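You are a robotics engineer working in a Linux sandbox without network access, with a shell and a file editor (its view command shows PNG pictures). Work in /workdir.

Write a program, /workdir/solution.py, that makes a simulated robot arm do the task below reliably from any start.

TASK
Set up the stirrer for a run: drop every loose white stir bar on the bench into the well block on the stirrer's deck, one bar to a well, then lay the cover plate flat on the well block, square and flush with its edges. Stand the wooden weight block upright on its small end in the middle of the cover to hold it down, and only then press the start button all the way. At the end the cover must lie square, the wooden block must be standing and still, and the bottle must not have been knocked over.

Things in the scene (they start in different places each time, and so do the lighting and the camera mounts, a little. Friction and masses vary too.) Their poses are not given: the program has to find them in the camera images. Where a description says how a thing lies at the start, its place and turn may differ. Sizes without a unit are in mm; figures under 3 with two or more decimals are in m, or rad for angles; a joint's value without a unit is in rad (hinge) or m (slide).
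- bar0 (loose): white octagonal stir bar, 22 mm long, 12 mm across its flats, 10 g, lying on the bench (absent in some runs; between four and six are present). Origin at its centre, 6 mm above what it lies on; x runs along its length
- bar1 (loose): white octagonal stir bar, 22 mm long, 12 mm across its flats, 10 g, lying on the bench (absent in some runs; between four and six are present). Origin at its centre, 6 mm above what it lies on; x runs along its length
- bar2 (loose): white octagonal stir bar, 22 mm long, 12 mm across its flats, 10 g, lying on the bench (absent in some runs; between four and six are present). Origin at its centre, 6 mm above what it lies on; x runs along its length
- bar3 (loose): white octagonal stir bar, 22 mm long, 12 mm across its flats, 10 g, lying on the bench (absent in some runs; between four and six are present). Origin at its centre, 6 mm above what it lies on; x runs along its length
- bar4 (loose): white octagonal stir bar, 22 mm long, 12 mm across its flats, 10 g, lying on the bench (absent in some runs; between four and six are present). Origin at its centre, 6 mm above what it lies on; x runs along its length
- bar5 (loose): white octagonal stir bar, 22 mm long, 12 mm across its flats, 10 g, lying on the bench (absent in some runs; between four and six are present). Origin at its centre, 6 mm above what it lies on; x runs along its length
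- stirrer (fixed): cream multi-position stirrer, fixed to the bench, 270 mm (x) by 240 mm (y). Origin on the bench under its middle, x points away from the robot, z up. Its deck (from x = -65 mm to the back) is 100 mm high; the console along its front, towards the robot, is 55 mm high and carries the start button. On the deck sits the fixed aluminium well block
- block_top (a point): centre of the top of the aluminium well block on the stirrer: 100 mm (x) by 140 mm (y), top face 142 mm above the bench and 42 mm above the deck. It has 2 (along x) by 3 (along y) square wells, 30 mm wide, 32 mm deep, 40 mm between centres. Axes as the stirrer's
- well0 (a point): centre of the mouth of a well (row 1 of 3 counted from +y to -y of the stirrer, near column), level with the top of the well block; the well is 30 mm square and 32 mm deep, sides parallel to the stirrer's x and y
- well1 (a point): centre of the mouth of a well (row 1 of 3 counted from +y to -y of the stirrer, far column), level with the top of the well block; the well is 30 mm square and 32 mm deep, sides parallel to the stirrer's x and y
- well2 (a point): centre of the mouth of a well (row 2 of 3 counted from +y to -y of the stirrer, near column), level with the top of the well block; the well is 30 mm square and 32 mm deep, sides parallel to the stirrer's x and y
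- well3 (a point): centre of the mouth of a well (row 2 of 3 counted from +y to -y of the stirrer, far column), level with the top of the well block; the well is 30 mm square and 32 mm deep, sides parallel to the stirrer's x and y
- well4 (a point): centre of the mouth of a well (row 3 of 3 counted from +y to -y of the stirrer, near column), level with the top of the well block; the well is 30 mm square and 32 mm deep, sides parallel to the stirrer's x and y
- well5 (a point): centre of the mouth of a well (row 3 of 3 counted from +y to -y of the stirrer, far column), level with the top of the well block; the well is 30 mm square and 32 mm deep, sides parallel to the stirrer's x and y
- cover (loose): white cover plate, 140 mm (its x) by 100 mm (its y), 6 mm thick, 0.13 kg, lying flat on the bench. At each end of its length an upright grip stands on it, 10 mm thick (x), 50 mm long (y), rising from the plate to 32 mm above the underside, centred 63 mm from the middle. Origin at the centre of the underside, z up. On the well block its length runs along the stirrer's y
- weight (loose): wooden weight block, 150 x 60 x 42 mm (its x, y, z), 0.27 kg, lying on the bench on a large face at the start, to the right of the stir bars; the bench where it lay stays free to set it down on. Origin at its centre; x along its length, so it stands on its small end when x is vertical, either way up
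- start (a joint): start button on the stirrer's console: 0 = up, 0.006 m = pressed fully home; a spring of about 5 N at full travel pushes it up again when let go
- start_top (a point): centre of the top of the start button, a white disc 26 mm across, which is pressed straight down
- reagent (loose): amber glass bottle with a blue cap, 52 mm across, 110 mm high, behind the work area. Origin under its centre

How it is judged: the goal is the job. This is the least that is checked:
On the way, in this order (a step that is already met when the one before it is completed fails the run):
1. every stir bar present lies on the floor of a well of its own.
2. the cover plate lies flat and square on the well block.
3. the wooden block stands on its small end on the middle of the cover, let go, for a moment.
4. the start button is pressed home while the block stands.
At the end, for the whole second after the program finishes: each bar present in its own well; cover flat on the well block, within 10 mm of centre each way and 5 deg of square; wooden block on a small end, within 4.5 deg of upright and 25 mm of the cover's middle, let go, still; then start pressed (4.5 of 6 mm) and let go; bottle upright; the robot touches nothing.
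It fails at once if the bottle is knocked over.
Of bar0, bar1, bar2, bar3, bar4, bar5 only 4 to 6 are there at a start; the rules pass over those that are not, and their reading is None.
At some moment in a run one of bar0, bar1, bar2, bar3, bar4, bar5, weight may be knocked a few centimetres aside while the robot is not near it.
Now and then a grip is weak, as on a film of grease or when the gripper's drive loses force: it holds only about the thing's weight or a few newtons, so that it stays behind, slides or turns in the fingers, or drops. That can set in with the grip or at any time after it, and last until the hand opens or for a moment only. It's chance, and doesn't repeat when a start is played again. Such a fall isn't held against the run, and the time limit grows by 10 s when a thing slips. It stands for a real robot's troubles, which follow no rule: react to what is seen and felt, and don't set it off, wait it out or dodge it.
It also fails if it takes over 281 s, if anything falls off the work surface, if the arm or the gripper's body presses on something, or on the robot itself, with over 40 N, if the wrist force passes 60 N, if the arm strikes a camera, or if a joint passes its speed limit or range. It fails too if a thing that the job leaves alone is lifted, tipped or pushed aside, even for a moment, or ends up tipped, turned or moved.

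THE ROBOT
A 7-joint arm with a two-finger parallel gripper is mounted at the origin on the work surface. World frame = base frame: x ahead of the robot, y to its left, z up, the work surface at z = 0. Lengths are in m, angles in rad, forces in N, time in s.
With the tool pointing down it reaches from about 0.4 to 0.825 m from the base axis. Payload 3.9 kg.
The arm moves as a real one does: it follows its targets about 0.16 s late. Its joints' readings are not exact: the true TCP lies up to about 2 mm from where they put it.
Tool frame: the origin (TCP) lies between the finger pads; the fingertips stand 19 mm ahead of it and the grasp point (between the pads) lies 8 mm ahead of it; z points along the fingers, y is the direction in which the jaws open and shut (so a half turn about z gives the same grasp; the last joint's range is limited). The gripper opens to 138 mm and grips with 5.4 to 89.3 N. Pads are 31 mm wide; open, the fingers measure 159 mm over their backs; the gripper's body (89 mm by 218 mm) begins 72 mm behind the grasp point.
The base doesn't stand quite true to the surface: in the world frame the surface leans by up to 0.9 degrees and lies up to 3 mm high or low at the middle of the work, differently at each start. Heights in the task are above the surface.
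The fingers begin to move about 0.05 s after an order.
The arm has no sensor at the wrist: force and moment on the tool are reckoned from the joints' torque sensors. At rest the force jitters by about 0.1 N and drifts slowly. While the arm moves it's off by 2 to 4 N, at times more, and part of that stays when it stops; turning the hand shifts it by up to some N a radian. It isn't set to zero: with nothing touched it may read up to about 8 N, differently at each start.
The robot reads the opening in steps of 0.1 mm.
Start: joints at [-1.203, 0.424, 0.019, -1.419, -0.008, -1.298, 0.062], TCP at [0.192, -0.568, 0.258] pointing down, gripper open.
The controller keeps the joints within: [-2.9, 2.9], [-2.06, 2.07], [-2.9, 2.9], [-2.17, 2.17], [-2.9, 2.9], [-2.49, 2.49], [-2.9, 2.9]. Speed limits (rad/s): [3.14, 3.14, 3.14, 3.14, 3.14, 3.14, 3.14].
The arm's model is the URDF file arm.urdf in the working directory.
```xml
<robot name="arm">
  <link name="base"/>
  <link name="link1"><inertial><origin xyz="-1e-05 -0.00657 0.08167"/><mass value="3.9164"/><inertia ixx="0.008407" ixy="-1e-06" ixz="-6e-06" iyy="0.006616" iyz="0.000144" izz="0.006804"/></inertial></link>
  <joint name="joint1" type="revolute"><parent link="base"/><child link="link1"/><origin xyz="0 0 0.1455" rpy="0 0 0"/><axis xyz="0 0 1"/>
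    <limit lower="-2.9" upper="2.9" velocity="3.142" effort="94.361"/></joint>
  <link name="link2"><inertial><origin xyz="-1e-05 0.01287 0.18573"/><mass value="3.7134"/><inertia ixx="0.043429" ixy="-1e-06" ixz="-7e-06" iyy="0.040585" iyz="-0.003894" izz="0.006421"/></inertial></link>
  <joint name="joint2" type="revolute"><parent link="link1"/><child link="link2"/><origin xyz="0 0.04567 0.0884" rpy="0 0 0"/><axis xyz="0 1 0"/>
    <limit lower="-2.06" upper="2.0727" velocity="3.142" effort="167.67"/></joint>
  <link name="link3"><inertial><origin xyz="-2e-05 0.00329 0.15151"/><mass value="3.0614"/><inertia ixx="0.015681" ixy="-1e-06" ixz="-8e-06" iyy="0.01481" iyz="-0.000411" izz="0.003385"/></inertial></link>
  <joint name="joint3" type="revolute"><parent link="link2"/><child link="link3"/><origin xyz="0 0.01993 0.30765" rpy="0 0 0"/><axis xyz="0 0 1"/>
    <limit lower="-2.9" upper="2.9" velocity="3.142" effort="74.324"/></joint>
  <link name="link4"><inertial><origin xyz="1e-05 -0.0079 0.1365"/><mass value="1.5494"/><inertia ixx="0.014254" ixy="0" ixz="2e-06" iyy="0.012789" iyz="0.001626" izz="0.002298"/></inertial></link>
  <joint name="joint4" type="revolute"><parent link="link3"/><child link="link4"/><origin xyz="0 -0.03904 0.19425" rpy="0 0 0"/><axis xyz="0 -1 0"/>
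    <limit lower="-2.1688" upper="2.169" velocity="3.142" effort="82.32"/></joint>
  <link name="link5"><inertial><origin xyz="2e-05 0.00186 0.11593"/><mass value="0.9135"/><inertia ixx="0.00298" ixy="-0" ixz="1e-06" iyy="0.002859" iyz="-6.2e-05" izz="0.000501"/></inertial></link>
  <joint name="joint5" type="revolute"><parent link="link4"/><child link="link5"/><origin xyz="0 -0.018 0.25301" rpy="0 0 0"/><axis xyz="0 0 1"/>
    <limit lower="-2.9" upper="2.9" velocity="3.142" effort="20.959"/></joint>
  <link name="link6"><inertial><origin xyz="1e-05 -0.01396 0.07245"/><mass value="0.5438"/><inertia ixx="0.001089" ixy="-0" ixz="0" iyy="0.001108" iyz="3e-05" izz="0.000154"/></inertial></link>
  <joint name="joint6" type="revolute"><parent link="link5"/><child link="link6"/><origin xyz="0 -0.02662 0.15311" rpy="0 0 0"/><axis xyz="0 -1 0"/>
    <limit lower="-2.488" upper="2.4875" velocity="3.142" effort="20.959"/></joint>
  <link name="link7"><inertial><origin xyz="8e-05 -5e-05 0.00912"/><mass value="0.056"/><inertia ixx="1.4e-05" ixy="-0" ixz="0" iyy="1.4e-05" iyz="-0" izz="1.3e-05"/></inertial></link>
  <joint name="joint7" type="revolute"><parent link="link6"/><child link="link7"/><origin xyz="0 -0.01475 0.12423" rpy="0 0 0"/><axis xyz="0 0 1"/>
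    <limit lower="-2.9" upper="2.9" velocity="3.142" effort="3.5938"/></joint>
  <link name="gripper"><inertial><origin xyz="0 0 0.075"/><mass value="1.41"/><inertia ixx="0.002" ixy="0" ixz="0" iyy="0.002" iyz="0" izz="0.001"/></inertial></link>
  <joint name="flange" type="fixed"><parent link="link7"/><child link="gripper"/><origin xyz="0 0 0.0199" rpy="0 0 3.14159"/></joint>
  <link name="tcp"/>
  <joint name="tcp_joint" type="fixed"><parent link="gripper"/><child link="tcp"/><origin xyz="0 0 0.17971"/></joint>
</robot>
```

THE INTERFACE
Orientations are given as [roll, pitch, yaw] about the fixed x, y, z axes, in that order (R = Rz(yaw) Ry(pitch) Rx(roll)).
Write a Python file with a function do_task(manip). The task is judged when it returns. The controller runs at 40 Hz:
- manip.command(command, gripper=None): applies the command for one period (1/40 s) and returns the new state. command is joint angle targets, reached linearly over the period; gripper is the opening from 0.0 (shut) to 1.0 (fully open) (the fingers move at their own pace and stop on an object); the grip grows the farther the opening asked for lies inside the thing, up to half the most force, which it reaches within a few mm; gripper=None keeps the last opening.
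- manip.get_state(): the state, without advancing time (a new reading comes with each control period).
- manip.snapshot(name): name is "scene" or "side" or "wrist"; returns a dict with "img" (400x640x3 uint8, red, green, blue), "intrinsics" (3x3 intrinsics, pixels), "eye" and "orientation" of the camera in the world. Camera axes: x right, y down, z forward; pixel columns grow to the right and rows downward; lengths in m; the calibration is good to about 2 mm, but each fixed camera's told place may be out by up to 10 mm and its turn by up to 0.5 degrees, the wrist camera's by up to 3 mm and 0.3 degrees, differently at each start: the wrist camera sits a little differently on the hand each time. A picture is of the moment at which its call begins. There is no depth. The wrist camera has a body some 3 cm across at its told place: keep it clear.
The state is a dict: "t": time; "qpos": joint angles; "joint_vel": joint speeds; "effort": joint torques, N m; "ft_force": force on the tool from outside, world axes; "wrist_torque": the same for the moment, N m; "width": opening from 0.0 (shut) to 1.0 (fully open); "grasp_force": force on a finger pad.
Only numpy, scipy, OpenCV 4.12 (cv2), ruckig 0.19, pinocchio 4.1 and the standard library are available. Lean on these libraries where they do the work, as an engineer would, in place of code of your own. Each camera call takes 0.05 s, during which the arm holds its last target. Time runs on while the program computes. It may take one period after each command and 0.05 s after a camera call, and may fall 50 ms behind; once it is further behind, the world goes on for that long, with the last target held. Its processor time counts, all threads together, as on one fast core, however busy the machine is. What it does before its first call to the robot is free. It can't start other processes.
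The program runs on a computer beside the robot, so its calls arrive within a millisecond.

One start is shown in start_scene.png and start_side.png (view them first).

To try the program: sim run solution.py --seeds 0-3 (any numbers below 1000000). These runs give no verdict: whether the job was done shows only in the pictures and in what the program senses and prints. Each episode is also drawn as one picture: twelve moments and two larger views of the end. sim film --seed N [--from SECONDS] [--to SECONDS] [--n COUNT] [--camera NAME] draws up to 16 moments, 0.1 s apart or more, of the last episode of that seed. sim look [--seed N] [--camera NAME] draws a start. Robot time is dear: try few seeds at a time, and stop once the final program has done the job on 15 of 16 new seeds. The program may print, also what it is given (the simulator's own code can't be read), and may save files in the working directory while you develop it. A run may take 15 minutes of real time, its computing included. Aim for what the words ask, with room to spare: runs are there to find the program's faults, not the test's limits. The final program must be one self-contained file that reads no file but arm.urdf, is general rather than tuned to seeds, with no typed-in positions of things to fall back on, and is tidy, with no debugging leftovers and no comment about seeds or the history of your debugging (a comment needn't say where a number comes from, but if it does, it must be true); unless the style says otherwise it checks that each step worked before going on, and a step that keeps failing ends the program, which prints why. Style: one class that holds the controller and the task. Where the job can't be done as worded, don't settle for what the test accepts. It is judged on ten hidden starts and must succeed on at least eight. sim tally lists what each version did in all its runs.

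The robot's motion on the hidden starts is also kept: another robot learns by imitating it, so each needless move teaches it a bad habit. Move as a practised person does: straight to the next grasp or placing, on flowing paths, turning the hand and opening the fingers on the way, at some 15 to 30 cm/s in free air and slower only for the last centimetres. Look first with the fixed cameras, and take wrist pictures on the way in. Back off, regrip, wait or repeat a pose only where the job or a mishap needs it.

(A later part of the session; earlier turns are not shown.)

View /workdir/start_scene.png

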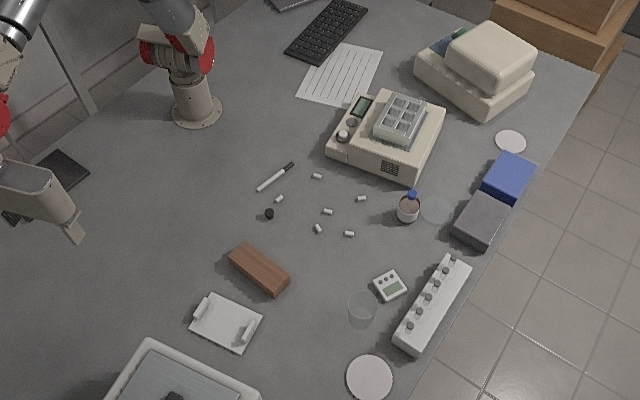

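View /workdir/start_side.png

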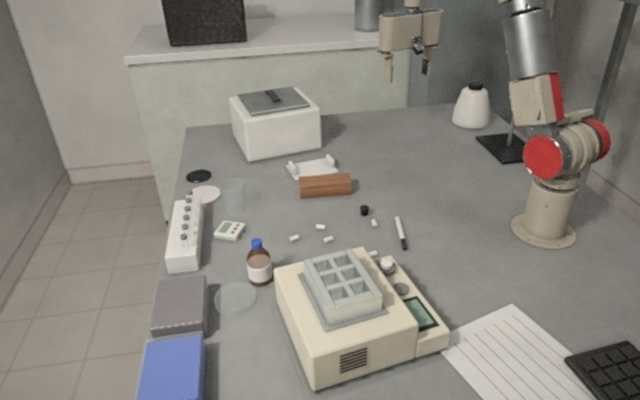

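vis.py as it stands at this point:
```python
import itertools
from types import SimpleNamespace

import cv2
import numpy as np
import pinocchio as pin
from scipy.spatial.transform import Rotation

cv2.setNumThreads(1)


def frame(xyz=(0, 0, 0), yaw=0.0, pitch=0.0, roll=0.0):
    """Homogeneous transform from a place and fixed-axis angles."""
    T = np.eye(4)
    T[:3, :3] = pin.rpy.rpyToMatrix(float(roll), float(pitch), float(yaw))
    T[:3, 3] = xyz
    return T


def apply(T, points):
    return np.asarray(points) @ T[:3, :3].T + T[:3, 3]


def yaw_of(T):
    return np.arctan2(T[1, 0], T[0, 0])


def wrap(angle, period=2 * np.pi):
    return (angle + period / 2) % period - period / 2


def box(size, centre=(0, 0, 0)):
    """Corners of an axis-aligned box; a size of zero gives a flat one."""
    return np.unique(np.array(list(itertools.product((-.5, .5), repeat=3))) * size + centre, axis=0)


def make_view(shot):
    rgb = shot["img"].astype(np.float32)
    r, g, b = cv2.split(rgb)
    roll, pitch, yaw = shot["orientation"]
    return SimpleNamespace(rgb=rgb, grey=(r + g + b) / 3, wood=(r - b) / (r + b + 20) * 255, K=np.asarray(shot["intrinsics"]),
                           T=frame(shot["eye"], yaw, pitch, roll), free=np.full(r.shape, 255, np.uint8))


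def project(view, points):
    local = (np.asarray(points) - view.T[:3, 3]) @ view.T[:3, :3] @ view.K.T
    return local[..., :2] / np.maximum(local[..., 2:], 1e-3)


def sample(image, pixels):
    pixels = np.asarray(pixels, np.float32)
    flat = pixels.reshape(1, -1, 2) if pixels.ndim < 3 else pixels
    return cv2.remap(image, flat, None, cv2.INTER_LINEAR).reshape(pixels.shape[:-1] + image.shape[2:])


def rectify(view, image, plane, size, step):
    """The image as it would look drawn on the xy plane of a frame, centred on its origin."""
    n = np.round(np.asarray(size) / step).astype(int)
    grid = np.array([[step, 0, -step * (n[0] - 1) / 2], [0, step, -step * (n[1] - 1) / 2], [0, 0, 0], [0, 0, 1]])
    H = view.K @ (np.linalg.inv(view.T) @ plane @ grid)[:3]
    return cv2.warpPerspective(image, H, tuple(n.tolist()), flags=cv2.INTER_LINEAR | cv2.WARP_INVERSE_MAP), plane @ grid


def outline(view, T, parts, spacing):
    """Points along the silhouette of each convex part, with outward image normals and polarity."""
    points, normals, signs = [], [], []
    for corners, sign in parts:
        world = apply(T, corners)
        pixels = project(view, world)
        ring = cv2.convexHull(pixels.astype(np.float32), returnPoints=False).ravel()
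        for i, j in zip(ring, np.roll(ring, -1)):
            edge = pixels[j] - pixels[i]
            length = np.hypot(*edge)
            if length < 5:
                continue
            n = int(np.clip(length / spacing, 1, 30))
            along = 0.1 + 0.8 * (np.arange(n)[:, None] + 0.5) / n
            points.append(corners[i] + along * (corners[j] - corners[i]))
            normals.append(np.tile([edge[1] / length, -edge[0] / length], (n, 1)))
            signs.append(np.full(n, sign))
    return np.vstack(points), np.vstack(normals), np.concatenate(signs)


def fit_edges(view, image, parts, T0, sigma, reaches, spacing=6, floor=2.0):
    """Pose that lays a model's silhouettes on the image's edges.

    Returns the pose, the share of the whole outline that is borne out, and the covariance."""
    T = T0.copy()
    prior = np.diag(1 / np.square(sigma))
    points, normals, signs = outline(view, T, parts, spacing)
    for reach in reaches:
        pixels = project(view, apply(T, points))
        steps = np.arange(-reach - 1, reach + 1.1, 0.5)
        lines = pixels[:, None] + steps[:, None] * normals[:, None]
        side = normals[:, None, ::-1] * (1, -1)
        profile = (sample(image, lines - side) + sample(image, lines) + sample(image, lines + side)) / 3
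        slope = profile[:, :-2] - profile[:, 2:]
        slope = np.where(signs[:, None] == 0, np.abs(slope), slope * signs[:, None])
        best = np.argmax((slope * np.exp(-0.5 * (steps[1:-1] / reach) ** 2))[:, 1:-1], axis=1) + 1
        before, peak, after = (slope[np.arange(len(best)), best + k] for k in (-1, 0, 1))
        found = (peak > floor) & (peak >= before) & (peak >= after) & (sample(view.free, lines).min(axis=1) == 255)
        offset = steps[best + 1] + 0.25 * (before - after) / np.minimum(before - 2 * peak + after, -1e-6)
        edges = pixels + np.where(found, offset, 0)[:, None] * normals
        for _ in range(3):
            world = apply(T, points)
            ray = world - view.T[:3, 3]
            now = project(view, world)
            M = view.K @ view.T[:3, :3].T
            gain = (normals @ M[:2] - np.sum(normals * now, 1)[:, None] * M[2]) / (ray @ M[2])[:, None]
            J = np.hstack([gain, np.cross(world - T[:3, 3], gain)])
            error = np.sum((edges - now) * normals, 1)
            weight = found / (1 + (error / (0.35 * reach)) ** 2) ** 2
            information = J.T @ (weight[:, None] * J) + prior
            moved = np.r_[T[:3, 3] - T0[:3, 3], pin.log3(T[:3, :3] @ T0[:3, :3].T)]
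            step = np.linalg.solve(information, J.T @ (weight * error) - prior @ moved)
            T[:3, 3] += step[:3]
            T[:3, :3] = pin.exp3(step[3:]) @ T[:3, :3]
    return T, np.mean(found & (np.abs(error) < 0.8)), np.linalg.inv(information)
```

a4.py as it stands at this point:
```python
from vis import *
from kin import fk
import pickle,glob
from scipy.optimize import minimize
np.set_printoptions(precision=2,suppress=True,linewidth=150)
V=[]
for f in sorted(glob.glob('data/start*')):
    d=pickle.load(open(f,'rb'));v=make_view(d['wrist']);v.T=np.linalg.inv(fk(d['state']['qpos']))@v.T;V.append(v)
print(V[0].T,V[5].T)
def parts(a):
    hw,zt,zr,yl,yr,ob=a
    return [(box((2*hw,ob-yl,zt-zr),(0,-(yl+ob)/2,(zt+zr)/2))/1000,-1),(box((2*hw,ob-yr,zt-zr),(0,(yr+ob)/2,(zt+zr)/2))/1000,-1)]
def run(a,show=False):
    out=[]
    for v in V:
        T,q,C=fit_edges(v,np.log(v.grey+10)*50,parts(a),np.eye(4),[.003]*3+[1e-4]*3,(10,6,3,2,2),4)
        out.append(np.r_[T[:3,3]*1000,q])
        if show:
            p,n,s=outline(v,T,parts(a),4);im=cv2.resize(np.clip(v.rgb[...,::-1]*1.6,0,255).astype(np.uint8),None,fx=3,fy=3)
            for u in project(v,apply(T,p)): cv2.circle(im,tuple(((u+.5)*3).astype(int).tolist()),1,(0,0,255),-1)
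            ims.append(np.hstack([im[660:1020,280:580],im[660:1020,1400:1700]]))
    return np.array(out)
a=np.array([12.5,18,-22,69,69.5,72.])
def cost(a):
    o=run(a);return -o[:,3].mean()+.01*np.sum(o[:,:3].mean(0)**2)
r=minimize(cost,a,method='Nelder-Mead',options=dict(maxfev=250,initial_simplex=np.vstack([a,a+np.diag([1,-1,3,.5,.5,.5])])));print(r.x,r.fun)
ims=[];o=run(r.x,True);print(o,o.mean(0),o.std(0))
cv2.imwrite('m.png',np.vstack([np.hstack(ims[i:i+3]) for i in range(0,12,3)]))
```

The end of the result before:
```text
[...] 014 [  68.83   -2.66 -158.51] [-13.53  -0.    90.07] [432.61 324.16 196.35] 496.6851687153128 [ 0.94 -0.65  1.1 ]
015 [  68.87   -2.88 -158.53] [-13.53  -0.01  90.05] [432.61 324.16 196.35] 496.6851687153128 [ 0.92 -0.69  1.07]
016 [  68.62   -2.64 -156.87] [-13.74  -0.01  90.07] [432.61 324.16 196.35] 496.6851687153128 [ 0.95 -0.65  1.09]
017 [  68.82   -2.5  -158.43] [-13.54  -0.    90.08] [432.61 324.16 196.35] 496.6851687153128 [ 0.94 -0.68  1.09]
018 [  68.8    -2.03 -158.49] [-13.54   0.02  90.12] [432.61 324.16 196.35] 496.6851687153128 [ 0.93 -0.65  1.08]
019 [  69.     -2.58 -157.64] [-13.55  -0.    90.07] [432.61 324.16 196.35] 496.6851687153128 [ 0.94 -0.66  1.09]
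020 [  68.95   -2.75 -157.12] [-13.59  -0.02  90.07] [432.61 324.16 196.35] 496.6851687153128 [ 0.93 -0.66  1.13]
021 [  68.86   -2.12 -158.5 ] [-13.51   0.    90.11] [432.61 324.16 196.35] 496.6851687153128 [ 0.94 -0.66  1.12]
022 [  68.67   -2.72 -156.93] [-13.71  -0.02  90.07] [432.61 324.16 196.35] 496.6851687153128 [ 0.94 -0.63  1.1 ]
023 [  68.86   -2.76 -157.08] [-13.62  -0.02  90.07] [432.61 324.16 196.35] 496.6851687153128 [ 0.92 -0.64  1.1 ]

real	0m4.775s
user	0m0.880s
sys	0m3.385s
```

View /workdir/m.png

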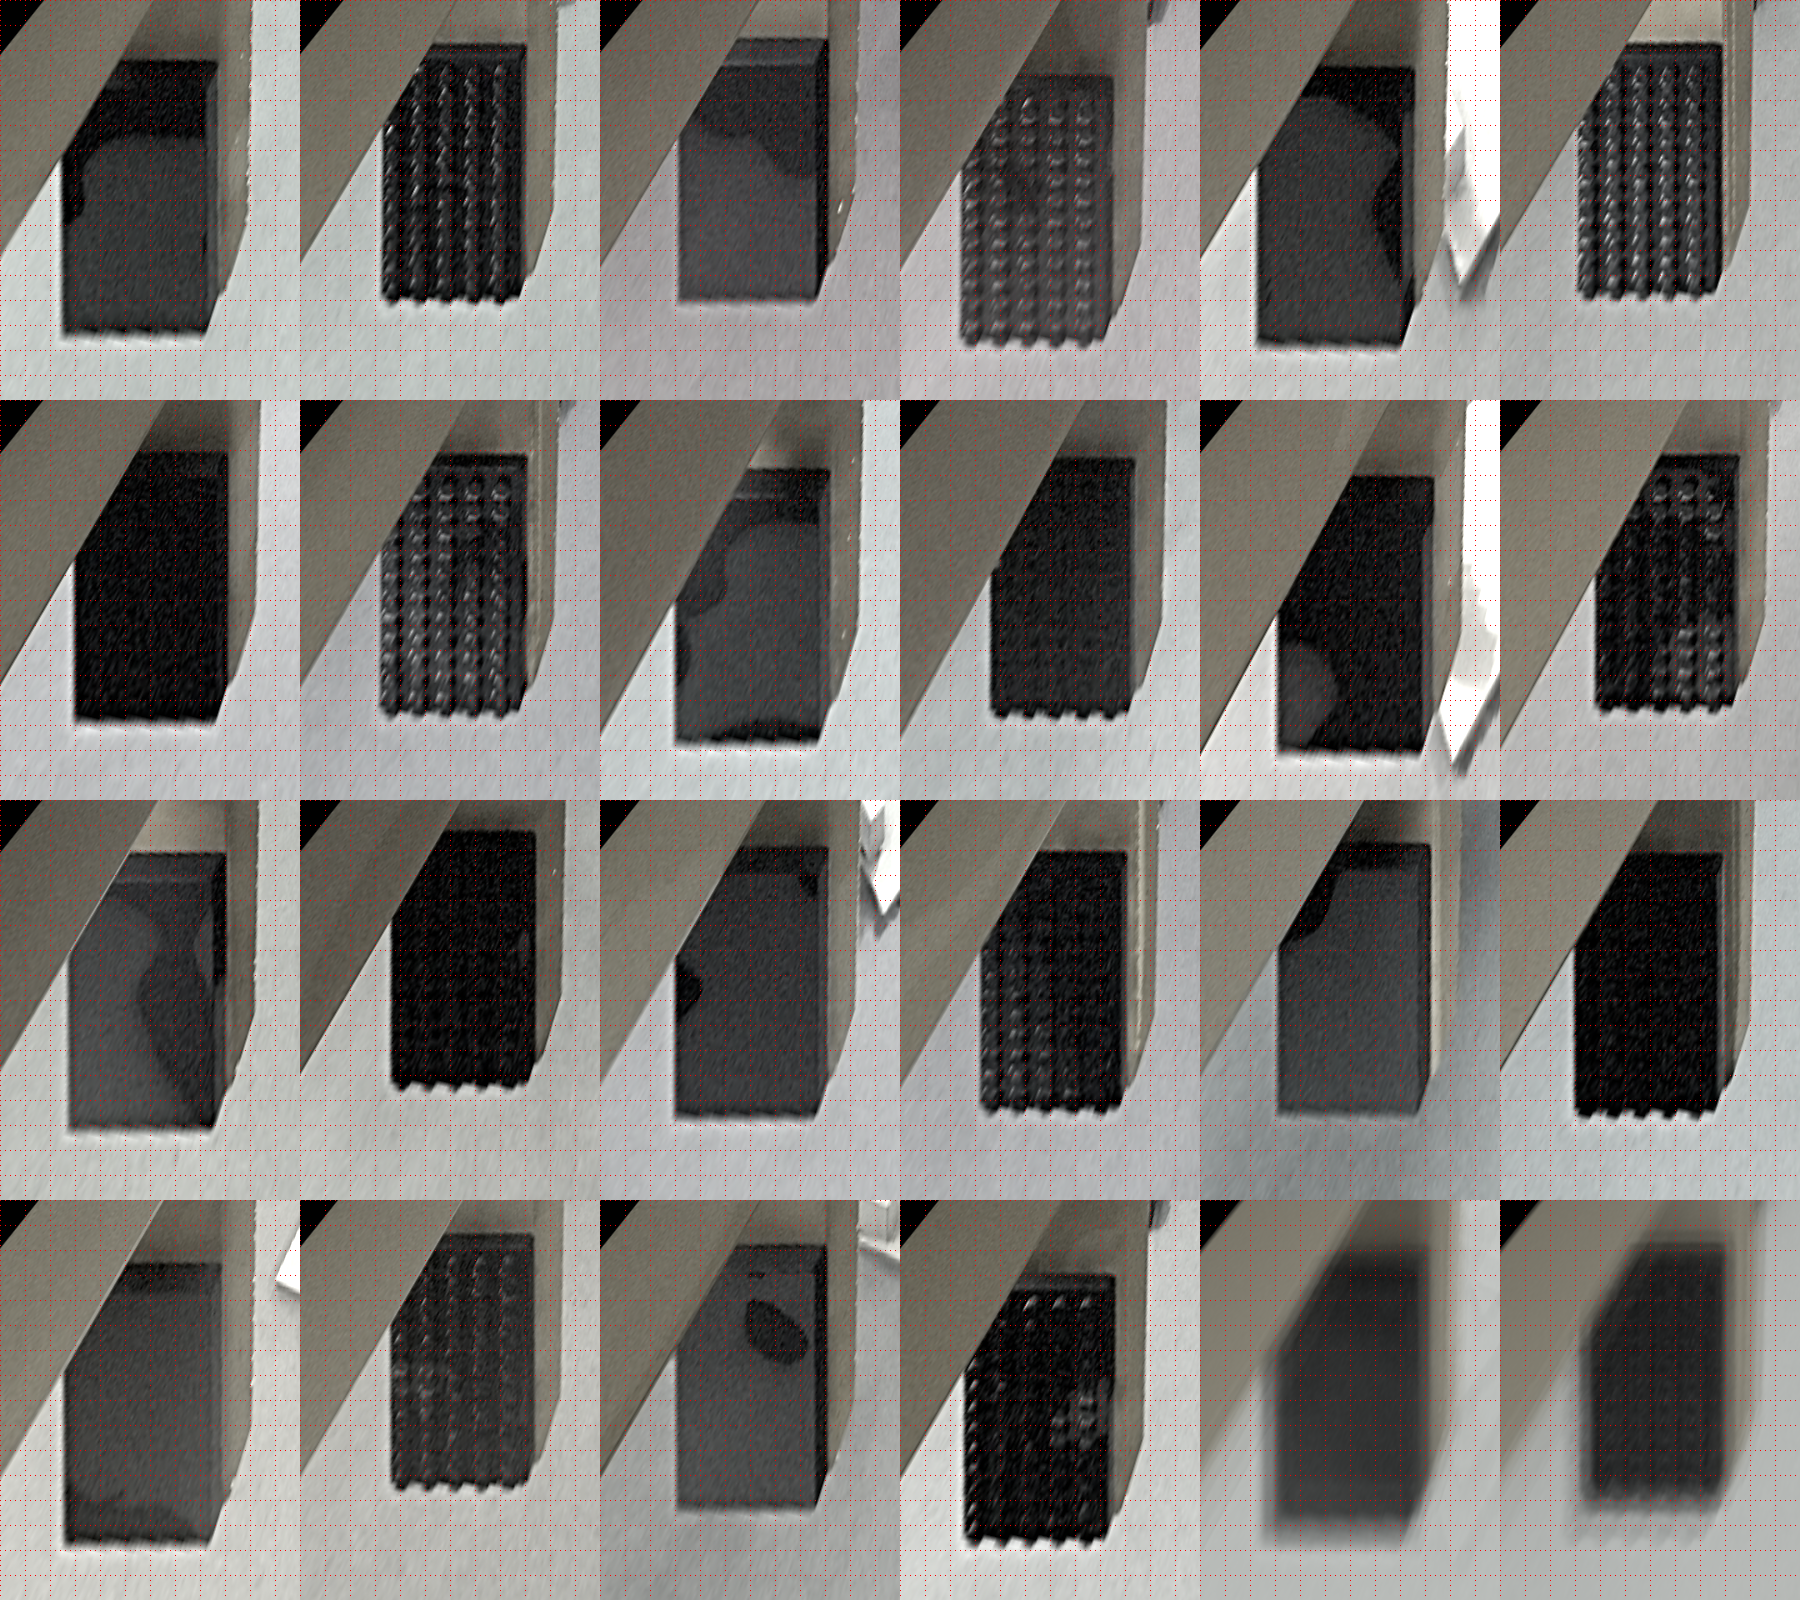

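```bash
cd /workdir; export OPENBLAS_NUM_THREADS=1; python - <<'E'
s=open('vis.py').read()
s=s.replace("def fit_edges(view, image, parts, T0, sigma, reaches, spacing=6, floor=2.0):","def fit_edges(view, image, model, T0, sigma, reaches, floor=2.0):").replace("    points, normals, signs = outline(view, T, parts, spacing)\n","    points, normals, signs = model\n").replace("def outline(view, T, parts, spacing):","def outline(view, T, parts, spacing=6):")
open('vis.py','w').write(s)
E
cat > a4.py <<'E'
from vis import *
import pickle,glob,time
from scipy.optimize import minimize
np.set_printoptions(precision=2,suppress=True,linewidth=150)
V=[]
for f in sorted(glob.glob('data/start*')):
    d=pickle.load(open(f,'rb'));v=make_view(d['wrist']);v.T=frame((.0688,-.0027,-.1584),1.572,0,-.2364);V.append(v)
def model(v,a):
    hw,zt,yl,yr=a/1000
    m=outline(v,np.eye(4),[(box((2*hw,0,.024),(0,y,zt-.012)),-1) for y in(-yl,yr)],3)
    k=m[1][:,0]*m[0][:,1]<0
    return [x[k] for x in m]
def run(a,show=False):
    out=[]
    for v in V:
        m=model(v,a);T,q,C=fit_edges(v,v.grey,m,np.eye(4),[.003]*3+[1e-4]*3,(16,8,3,2),8)
        out.append(np.r_[T[:3,3]*1000,q])
        if show:
            im=cv2.resize(np.clip(v.rgb[...,::-1]*1.6,0,255).astype(np.uint8),None,fx=3,fy=3)
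            for u in project(v,apply(T,m[0])): cv2.circle(im,tuple(((u+.5)*3).astype(int).tolist()),1,(0,0,255),-1)
            ims.append(np.hstack([im[660:1020,280:580],im[660:1020,1400:1700]]))
    return np.array(out)
for a in ([14.3,19,69,69],[14.3,18.5,69,69.5],[14.3,18,69,69.5],[14.3,18,69,70]):
  t=time.time();o=run(np.array(a));print(a,o.mean(0),o.std(0),time.time()-t)
ims=[];o=run(np.array([14.3,18.5,69,69.5]),True);print(o)
cv2.imwrite('m.png',np.vstack([np.hstack(ims[i:i+3]) for i in range(0,12,3)]))
E
time python a4.py
```

View /workdir/m.png

```text
[14.3, 19, 69, 69] [-0.49  0.75 -0.83  0.89] [1.16 1.08 1.23 0.05] 0.10011458396911621
[14.3, 18.5, 69, 69.5] [-0.8   0.52  0.3   0.89] [1.16 1.09 1.24 0.05] 0.09438276290893555
[14.3, 18, 69, 69.5] [-0.8   0.52  0.8   0.89] [1.16 1.08 1.24 0.05] 0.0895545482635498
[14.3, 18, 69, 70] [-1.1   0.28  1.43  0.89] [1.17 1.09 1.24 0.05] 0.09776711463928223
[[-1.96  1.38 -0.05  0.94]
 [-1.58 -1.36  0.38  0.89]
 [-2.46  1.09  1.53  0.85]
 [-0.2   0.6  -0.55  0.9 ]
 [ 0.31  0.66  2.96  0.85]
 [ 1.81  1.28  2.06  0.9 ]
 [-0.59  1.52 -1.37  0.92]
 [-0.5  -0.07  0.09  0.84]
 [-1.13 -0.35  0.67  0.84]
 [-0.28  1.89  0.08  0.9 ]
 [-2.03 -1.31  2.33  0.9 ]
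 [-2.71  1.64  1.94  0.89]
 [ 0.49  0.24 -1.02  0.95]
 [-0.35  2.24 -0.49  0.95]
 [-1.65  1.23  0.44  0.9 ]
 [-0.15 -2.18 -0.97  0.94]
 [-2.09  0.18 -0.43  0.92]
 [ 1.31  0.14 -0.92  0.85]
 [-2.16  0.97 -0.78  0.77]
 [-1.03 -1.06  1.13  0.79]
 [-0.39  0.71 -0.19  0.97]
 [ 0.61  0.89  0.12  0.9 ]
 [-1.25  1.12  1.86  0.89]
 [-1.21  0.95 -1.62  0.84]]

real	0m20.711s
user	0m1.514s
sys	0m18.298s
```

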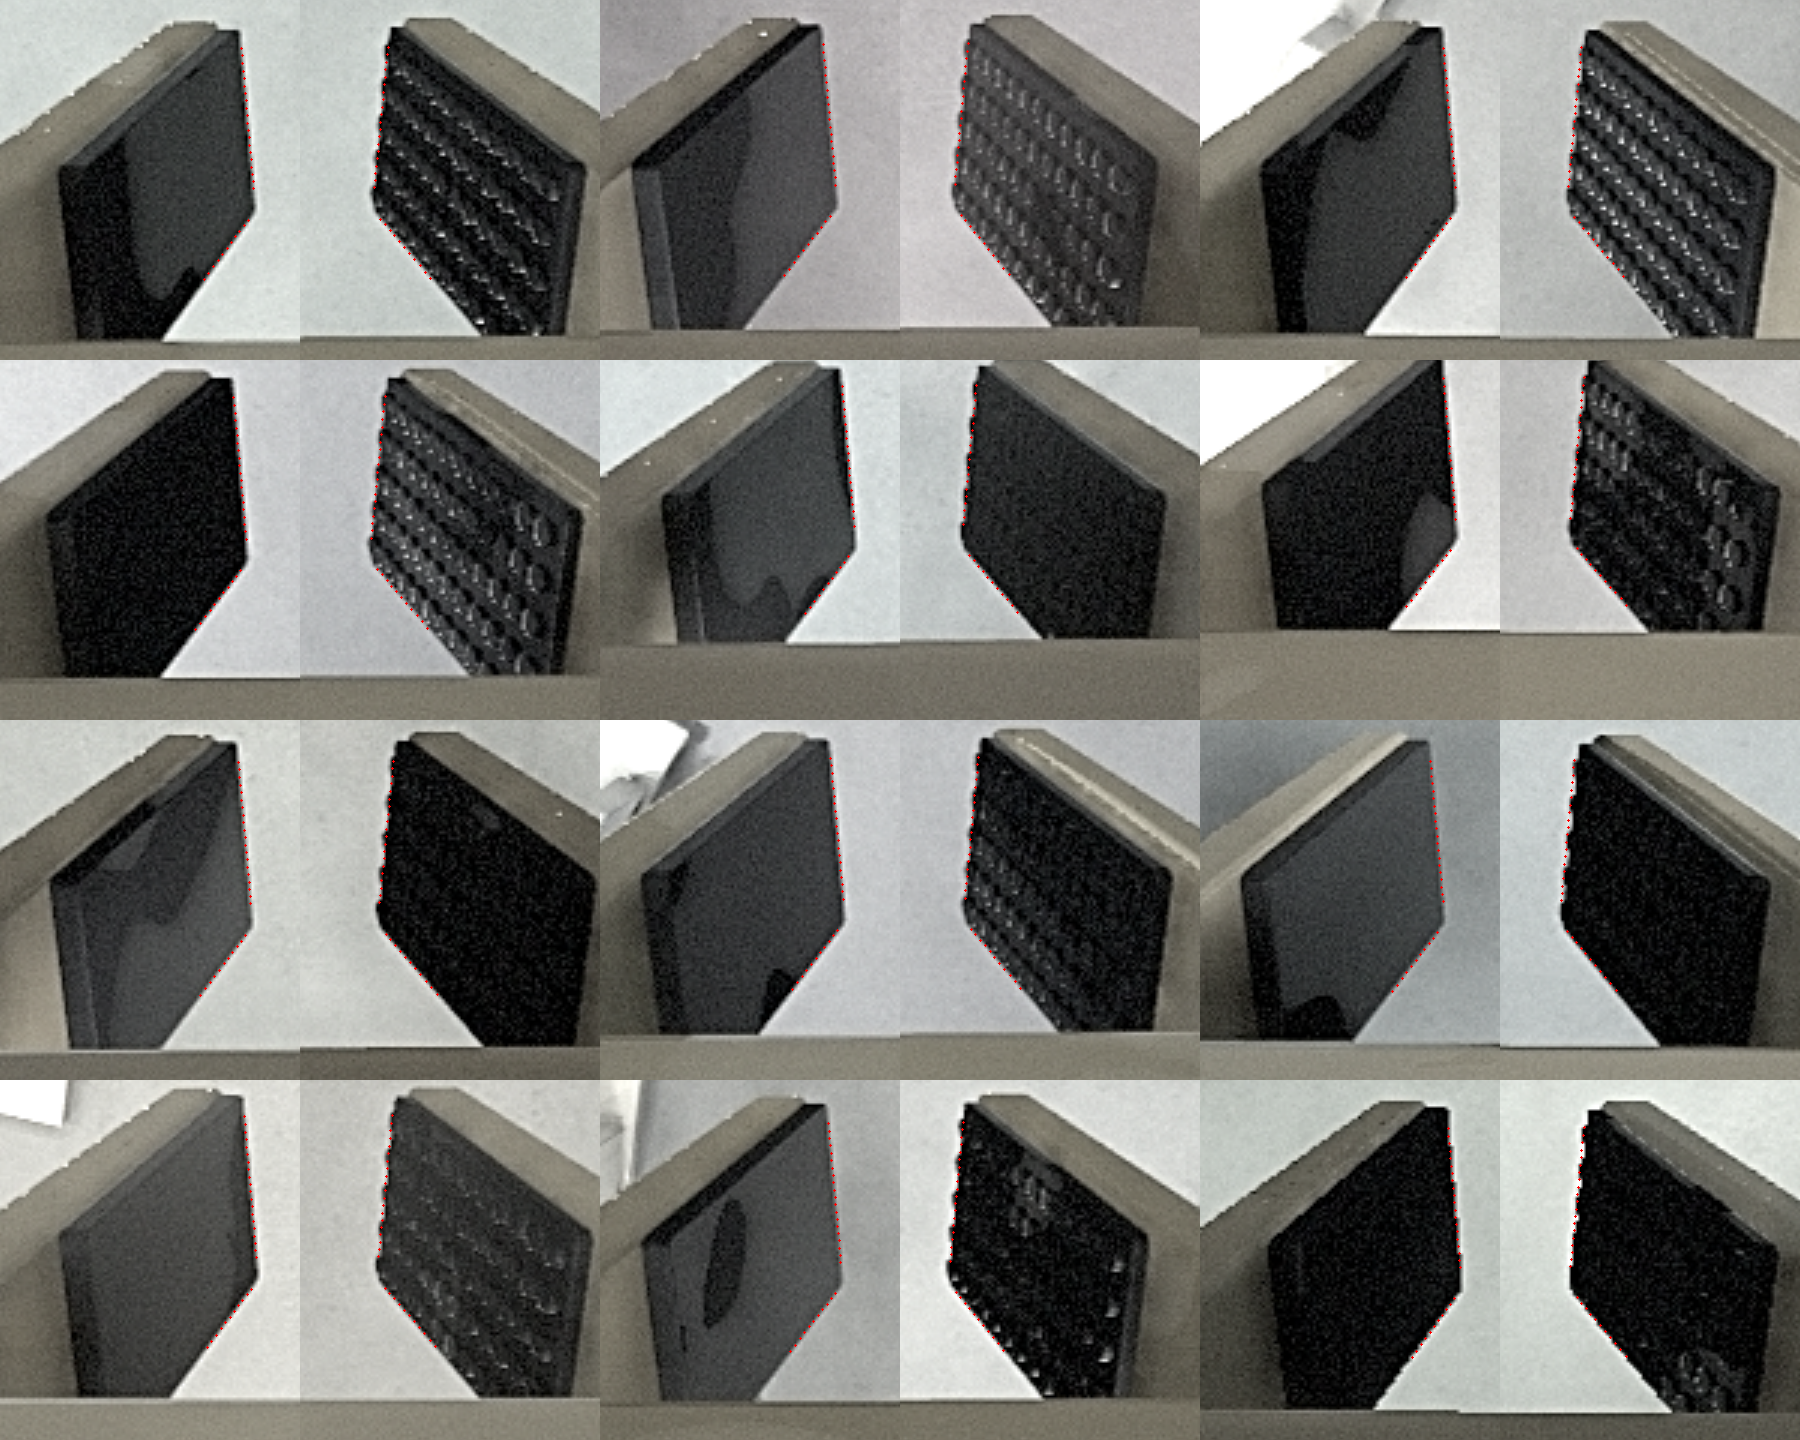

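```bash
cd /workdir; export OPENBLAS_NUM_THREADS=1; cat >> vis.py <<'E'


AREA_CENTRE, AREA_SIZE = (0.575, 0.0), (0.65, 1.2)
WELLS = np.array([(x, y, 0.0) for y in (0.04, 0.0, -0.04) for x in (-0.02, 0.02)])
MOUTHS = [(box((0.03, 0.03, 0), c), -1) for c in WELLS]
BLOCK = MOUTHS + [(box((0.1, 0.14, 0)), 0)]
COVER = [(box((0.14, 0.1, 0), (0, 0, 0.006)), 1)]
WEIGHT_SIZE = np.array([0.15, 0.06, 0.042])
WEIGHT = [(box(WEIGHT_SIZE), 1)]


def area_map(view, image, z, step):
    return rectify(view, image, frame((*AREA_CENTRE, z)), AREA_SIZE, step)


def gradient(image):
    return np.dstack([cv2.Sobel(image, cv2.CV_32F, 1, 0), cv2.Sobel(image, cv2.CV_32F, 0, 1)]) / 8


def search_flat(views, parts, z, yaws, step):
    """Best place and turn for a flat pattern at a height, by edge direction, over all the views."""
    fields = []
    for view in views:
        image, grid = area_map(view, cv2.GaussianBlur(view.grey, (0, 0), 0.7), z, step)
        g = gradient(np.log(image + 20))
        fields.append(g / (np.linalg.norm(g, axis=2, keepdims=True) + 0.04))
    half = int(max(np.abs(np.hypot(*c[:, :2].T)).max() for c, _ in parts) / step) + 2
    slack = np.ones((2 * int(0.02 / step) + 1,) * 2, np.uint8)
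    best = (-np.inf, None)
    for yaw in yaws:
        pattern = np.zeros((2 * half + 1,) * 2, np.uint8)
        for corners, _ in parts:
            ring = cv2.convexHull(((apply(frame(yaw=yaw), corners)[:, :2] / step + half) * 16).astype(np.int32))
            cv2.fillConvexPoly(pattern, ring, 255, cv2.LINE_AA, 4)
        pattern = gradient(pattern.astype(np.float32)) * parts[0][1]
        pattern /= np.linalg.norm(pattern, axis=2).sum()
        scores = [cv2.matchTemplate(field, pattern, cv2.TM_CCORR) for field in fields]
        total = (scores[0] + sum(cv2.dilate(s, slack) for s in scores[1:])) / len(views)
        _, top, _, (u, v) = cv2.minMaxLoc(total)
        if top > best[0]:
            best = (top, frame((grid @ (u + half, v + half, 1))[:3], yaw))
    return best
E
cat > a6.py <<'E'
from vis import *
import pickle,glob,time
np.set_printoptions(precision=3,suppress=True,linewidth=150)
ims=[]
for f in sorted(glob.glob('data/start*')):
    d=pickle.load(open(f,'rb'));a,b=make_view(d['scene']),make_view(d['side'])
    t=time.process_time()
    s,T=search_flat([a,b],MOUTHS,.142,np.radians(np.arange(-30,31,5)),.003);t1=time.process_time()
    T2,q,_=fit_edges(a,a.grey,outline(a,T,BLOCK,3),T,[.01,.01,1e-4,1e-4,1e-4,.1],(2,2,1))
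    s2,C=search_flat([a],COVER,.006,np.radians(np.arange(0,180,6)),.004);C[2,3]=0;t2=time.process_time()
    C2,q2,_=fit_edges(a,a.grey,outline(a,C,COVER,3),C,[.01,.01,1e-4,1e-4,1e-4,.1],(3,2,1))
    print(f[-7:-4],f'{s:.2f}',T2[:2,3],f'{np.degrees(yaw_of(T2)):.1f} {q:.2f} | {s2:.2f}',C2[:2,3],f'{np.degrees(yaw_of(C2)):.1f} {q2:.2f} {t1-t:.2f} {t2-t1:.2f}')
    ims.append(np.vstack([rectify(v,v.rgb,T2@frame((-.03,0,z-.142)),(.3,.3),.001)[0] for v,z in((a,.1),(a,.07))]))
m=np.mean(ims,0)
for im in ims+[m]: im[::50,::5]=(255,0,0);im[::5,::50]=(255,0,0)
cv2.imwrite('m.png',cv2.resize(np.hstack([m]+ims[:2]),None,fx=2,fy=2)[...,::-1].astype(np.uint8))
E
time python a6.py
```

View /workdir/m.png

```text
000 0.67 [0.587 0.244] -10.2 0.73 | 0.55 [0.522 0.341] 169.0 0.59 0.58 0.42
001 0.63 [0.595 0.271] 9.3 0.85 | 0.49 [0.631 0.223] 8.5 0.36 0.68 0.61
002 0.61 [0.573 0.242] -8.0 0.83 | 0.56 [0.503 0.341] 172.4 0.59 0.57 0.58
003 0.54 [0.569 0.226] 2.0 0.81 | 0.50 [0.505 0.322] 1.8 0.51 0.80 0.51
004 0.51 [0.601 0.249] -8.7 0.66 | 0.46 [0.586 0.188] 171.6 0.31 0.61 0.52
005 0.67 [0.601 0.253] -4.0 0.82 | 0.60 [0.538 0.356] 175.4 0.45 0.60 0.59
006 0.55 [0.591 0.243] -2.3 0.89 | 0.47 [0.517 0.244] 177.2 0.81 0.63 0.50
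007 0.59 [0.59  0.273] -5.4 0.79 | 0.46 [0.514 0.284] 173.8 0.74 0.68 0.54
008 0.52 [0.597 0.257] 5.9 0.78 | 0.54 [0.526 0.418] 5.6 0.39 0.68 0.61
009 0.66 [0.604 0.247] 5.6 0.84 | 0.56 [0.545 0.342] 5.6 0.48 0.57 0.50
010 0.60 [0.618 0.239] -6.9 0.89 | 0.54 [0.551 0.339] 172.4 0.34 0.68 0.54
011 0.62 [0.585 0.256] 6.4 0.87 | 0.54 [0.522 0.407] 6.7 0.41 0.72 0.54
012 0.49 [0.585 0.25 ] -6.8 0.65 | 0.48 [0.575 0.193] 171.4 0.49 0.64 0.61
013 0.65 [0.609 0.259] -5.2 0.89 | 0.61 [0.544 0.367] 175.5 0.36 0.65 0.55
014 0.49 [0.599 0.254] 8.1 0.75 | 0.44 [ 0.514 -0.369] 166.8 0.83 0.70 0.63
015 0.54 [0.6   0.256] -8.9 0.84 | 0.52 [ 0.472 -0.322] 17.2 0.84 0.72 0.52
016 0.63 [0.6   0.244] -3.5 0.78 | 0.48 [0.525 0.249] 176.2 0.74 0.58 0.49
017 0.69 [0.596 0.247] -5.7 0.81 | 0.59 [0.529 0.35 ] 174.0 0.55 0.66 0.52
018 0.47 [0.593 0.255] -8.9 0.81 | 0.46 [0.513 0.263] 170.9 0.61 0.64 0.44
019 0.60 [0.571 0.267] -8.8 0.87 | 0.44 [0.557 0.21 ] 176.8 0.31 0.64 0.48
020 0.60 [0.586 0.236] -0.2 0.83 | 0.51 [0.609 0.173] 0.6 0.37 0.53 0.46
021 0.64 [0.596 0.264] -4.4 0.67 | 0.54 [0.52  0.269] 175.1 0.85 0.68 0.49
022 0.51 [0.579 0.232] 3.1 0.81 | 0.48 [0.518 0.167] 1.1 0.44 0.52 0.41
023 0.54 [0.597 0.253] -8.3 0.81 | 0.46 [0.52  0.259] 172.2 0.66 0.50 0.42

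real	0m40.351s
user	0m29.077s
sys	0m8.474s
```

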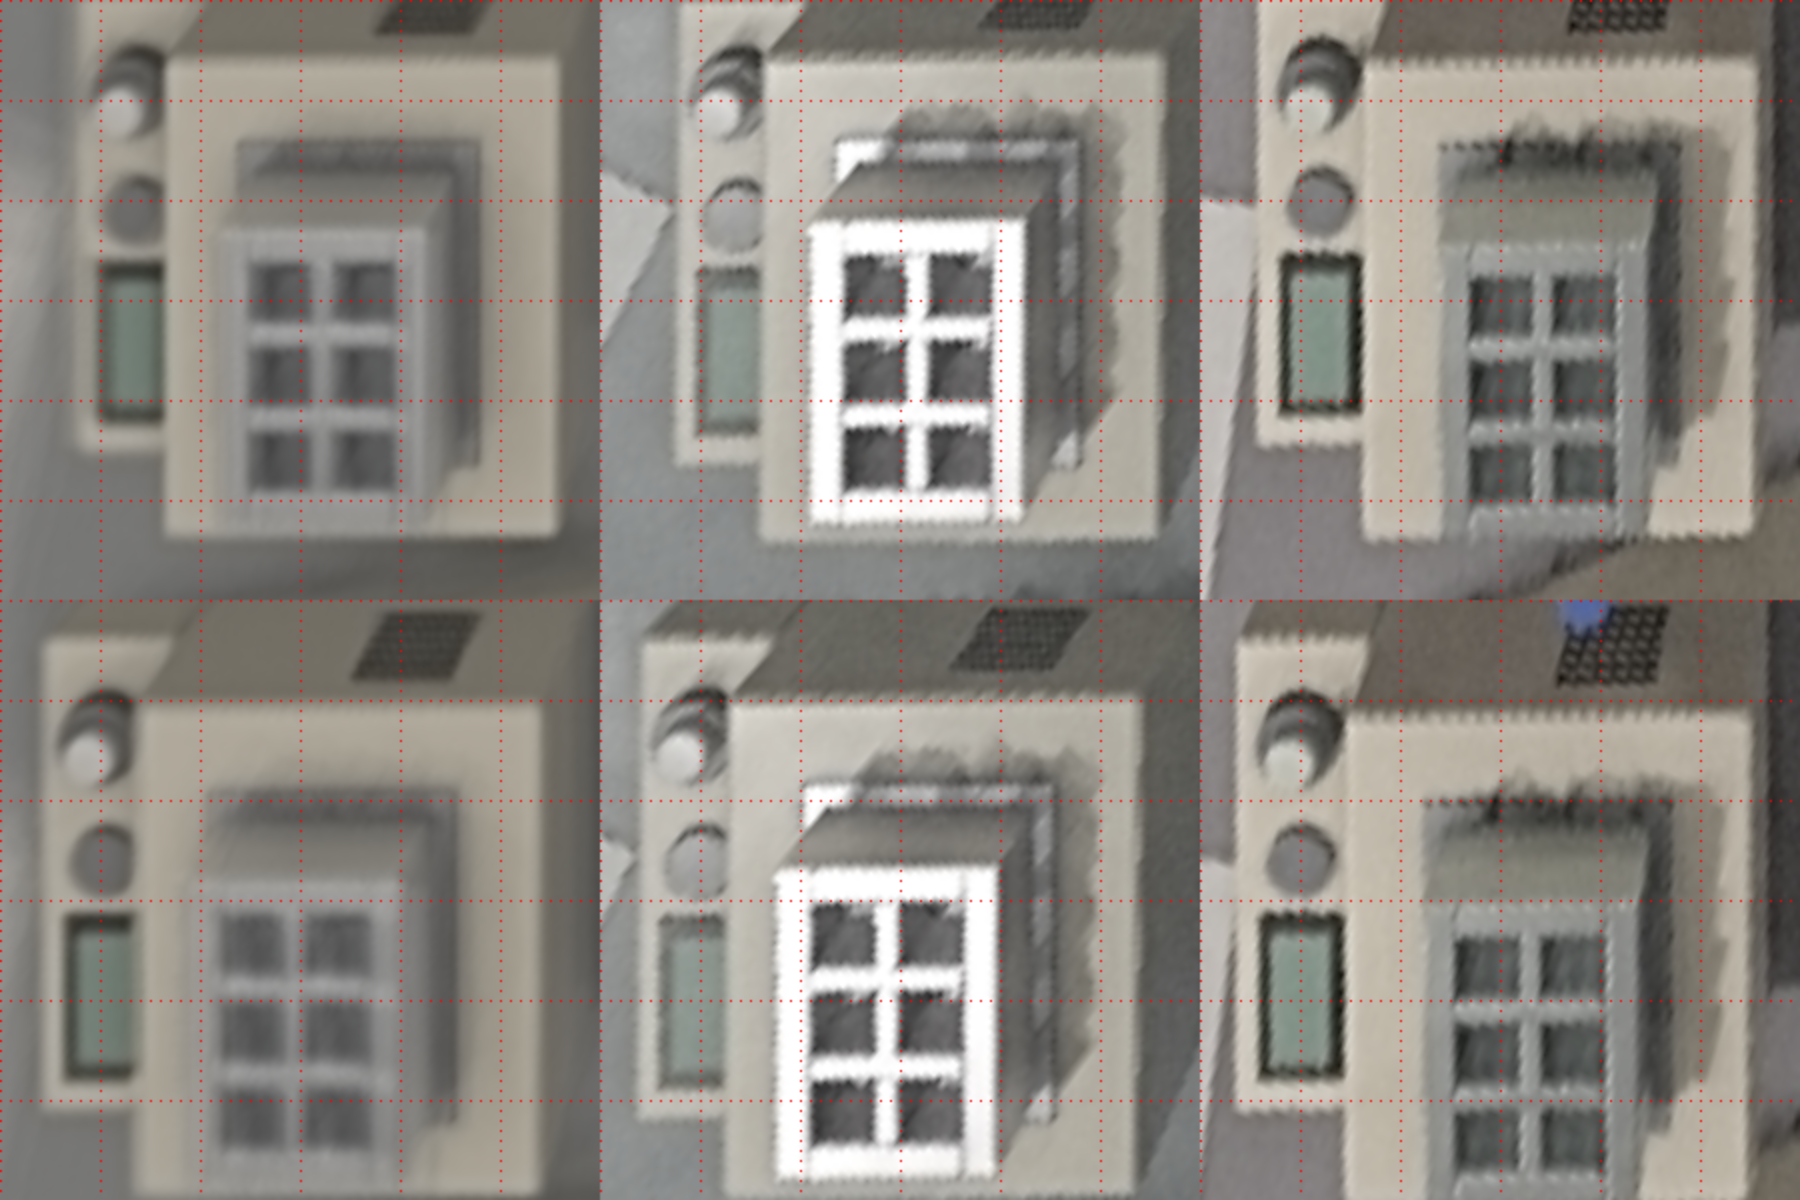

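```bash
cd /workdir; export OPENBLAS_NUM_THREADS=1; cat > a7.py <<'E'
from vis import *
import pickle,glob,time
ims=[]
for f in sorted(glob.glob('data/start*'))[:12]:
    d=pickle.load(open(f,'rb'));a,b=make_view(d['scene']),make_view(d['side'])
    ims.append(np.vstack([np.clip((rectify(v,v.rgb,frame((.74,-.28,.085)),(.3,.3),.001)[0]-50)*2.2,0,255) for v in(a,b)]))
cv2.imwrite('m.png',np.vstack([np.hstack(ims[:6]),np.hstack(ims[6:])])[...,::-1].astype(np.uint8))
E
time python a7.py
```

View /workdir/m.png

```text

real	0m6.359s
user	0m0.838s
sys	0m5.183s
```

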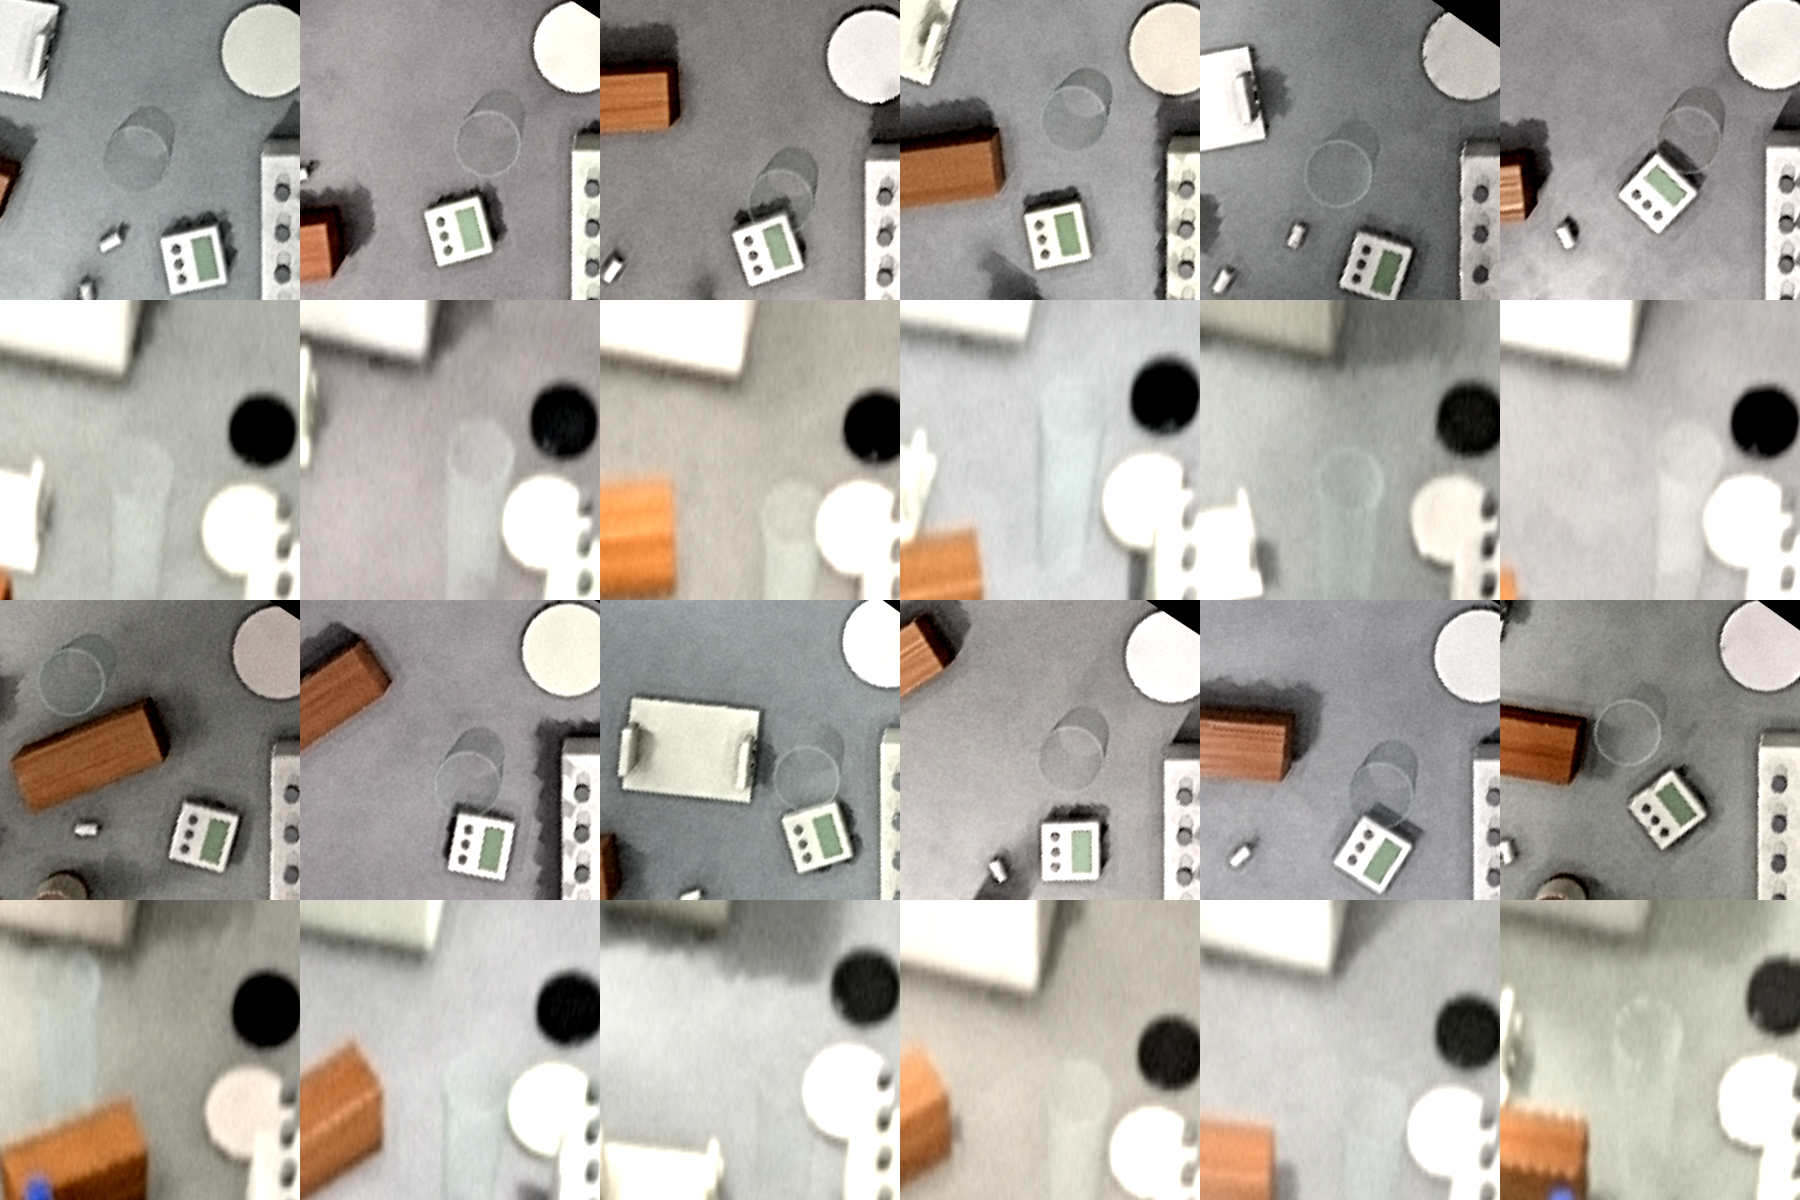

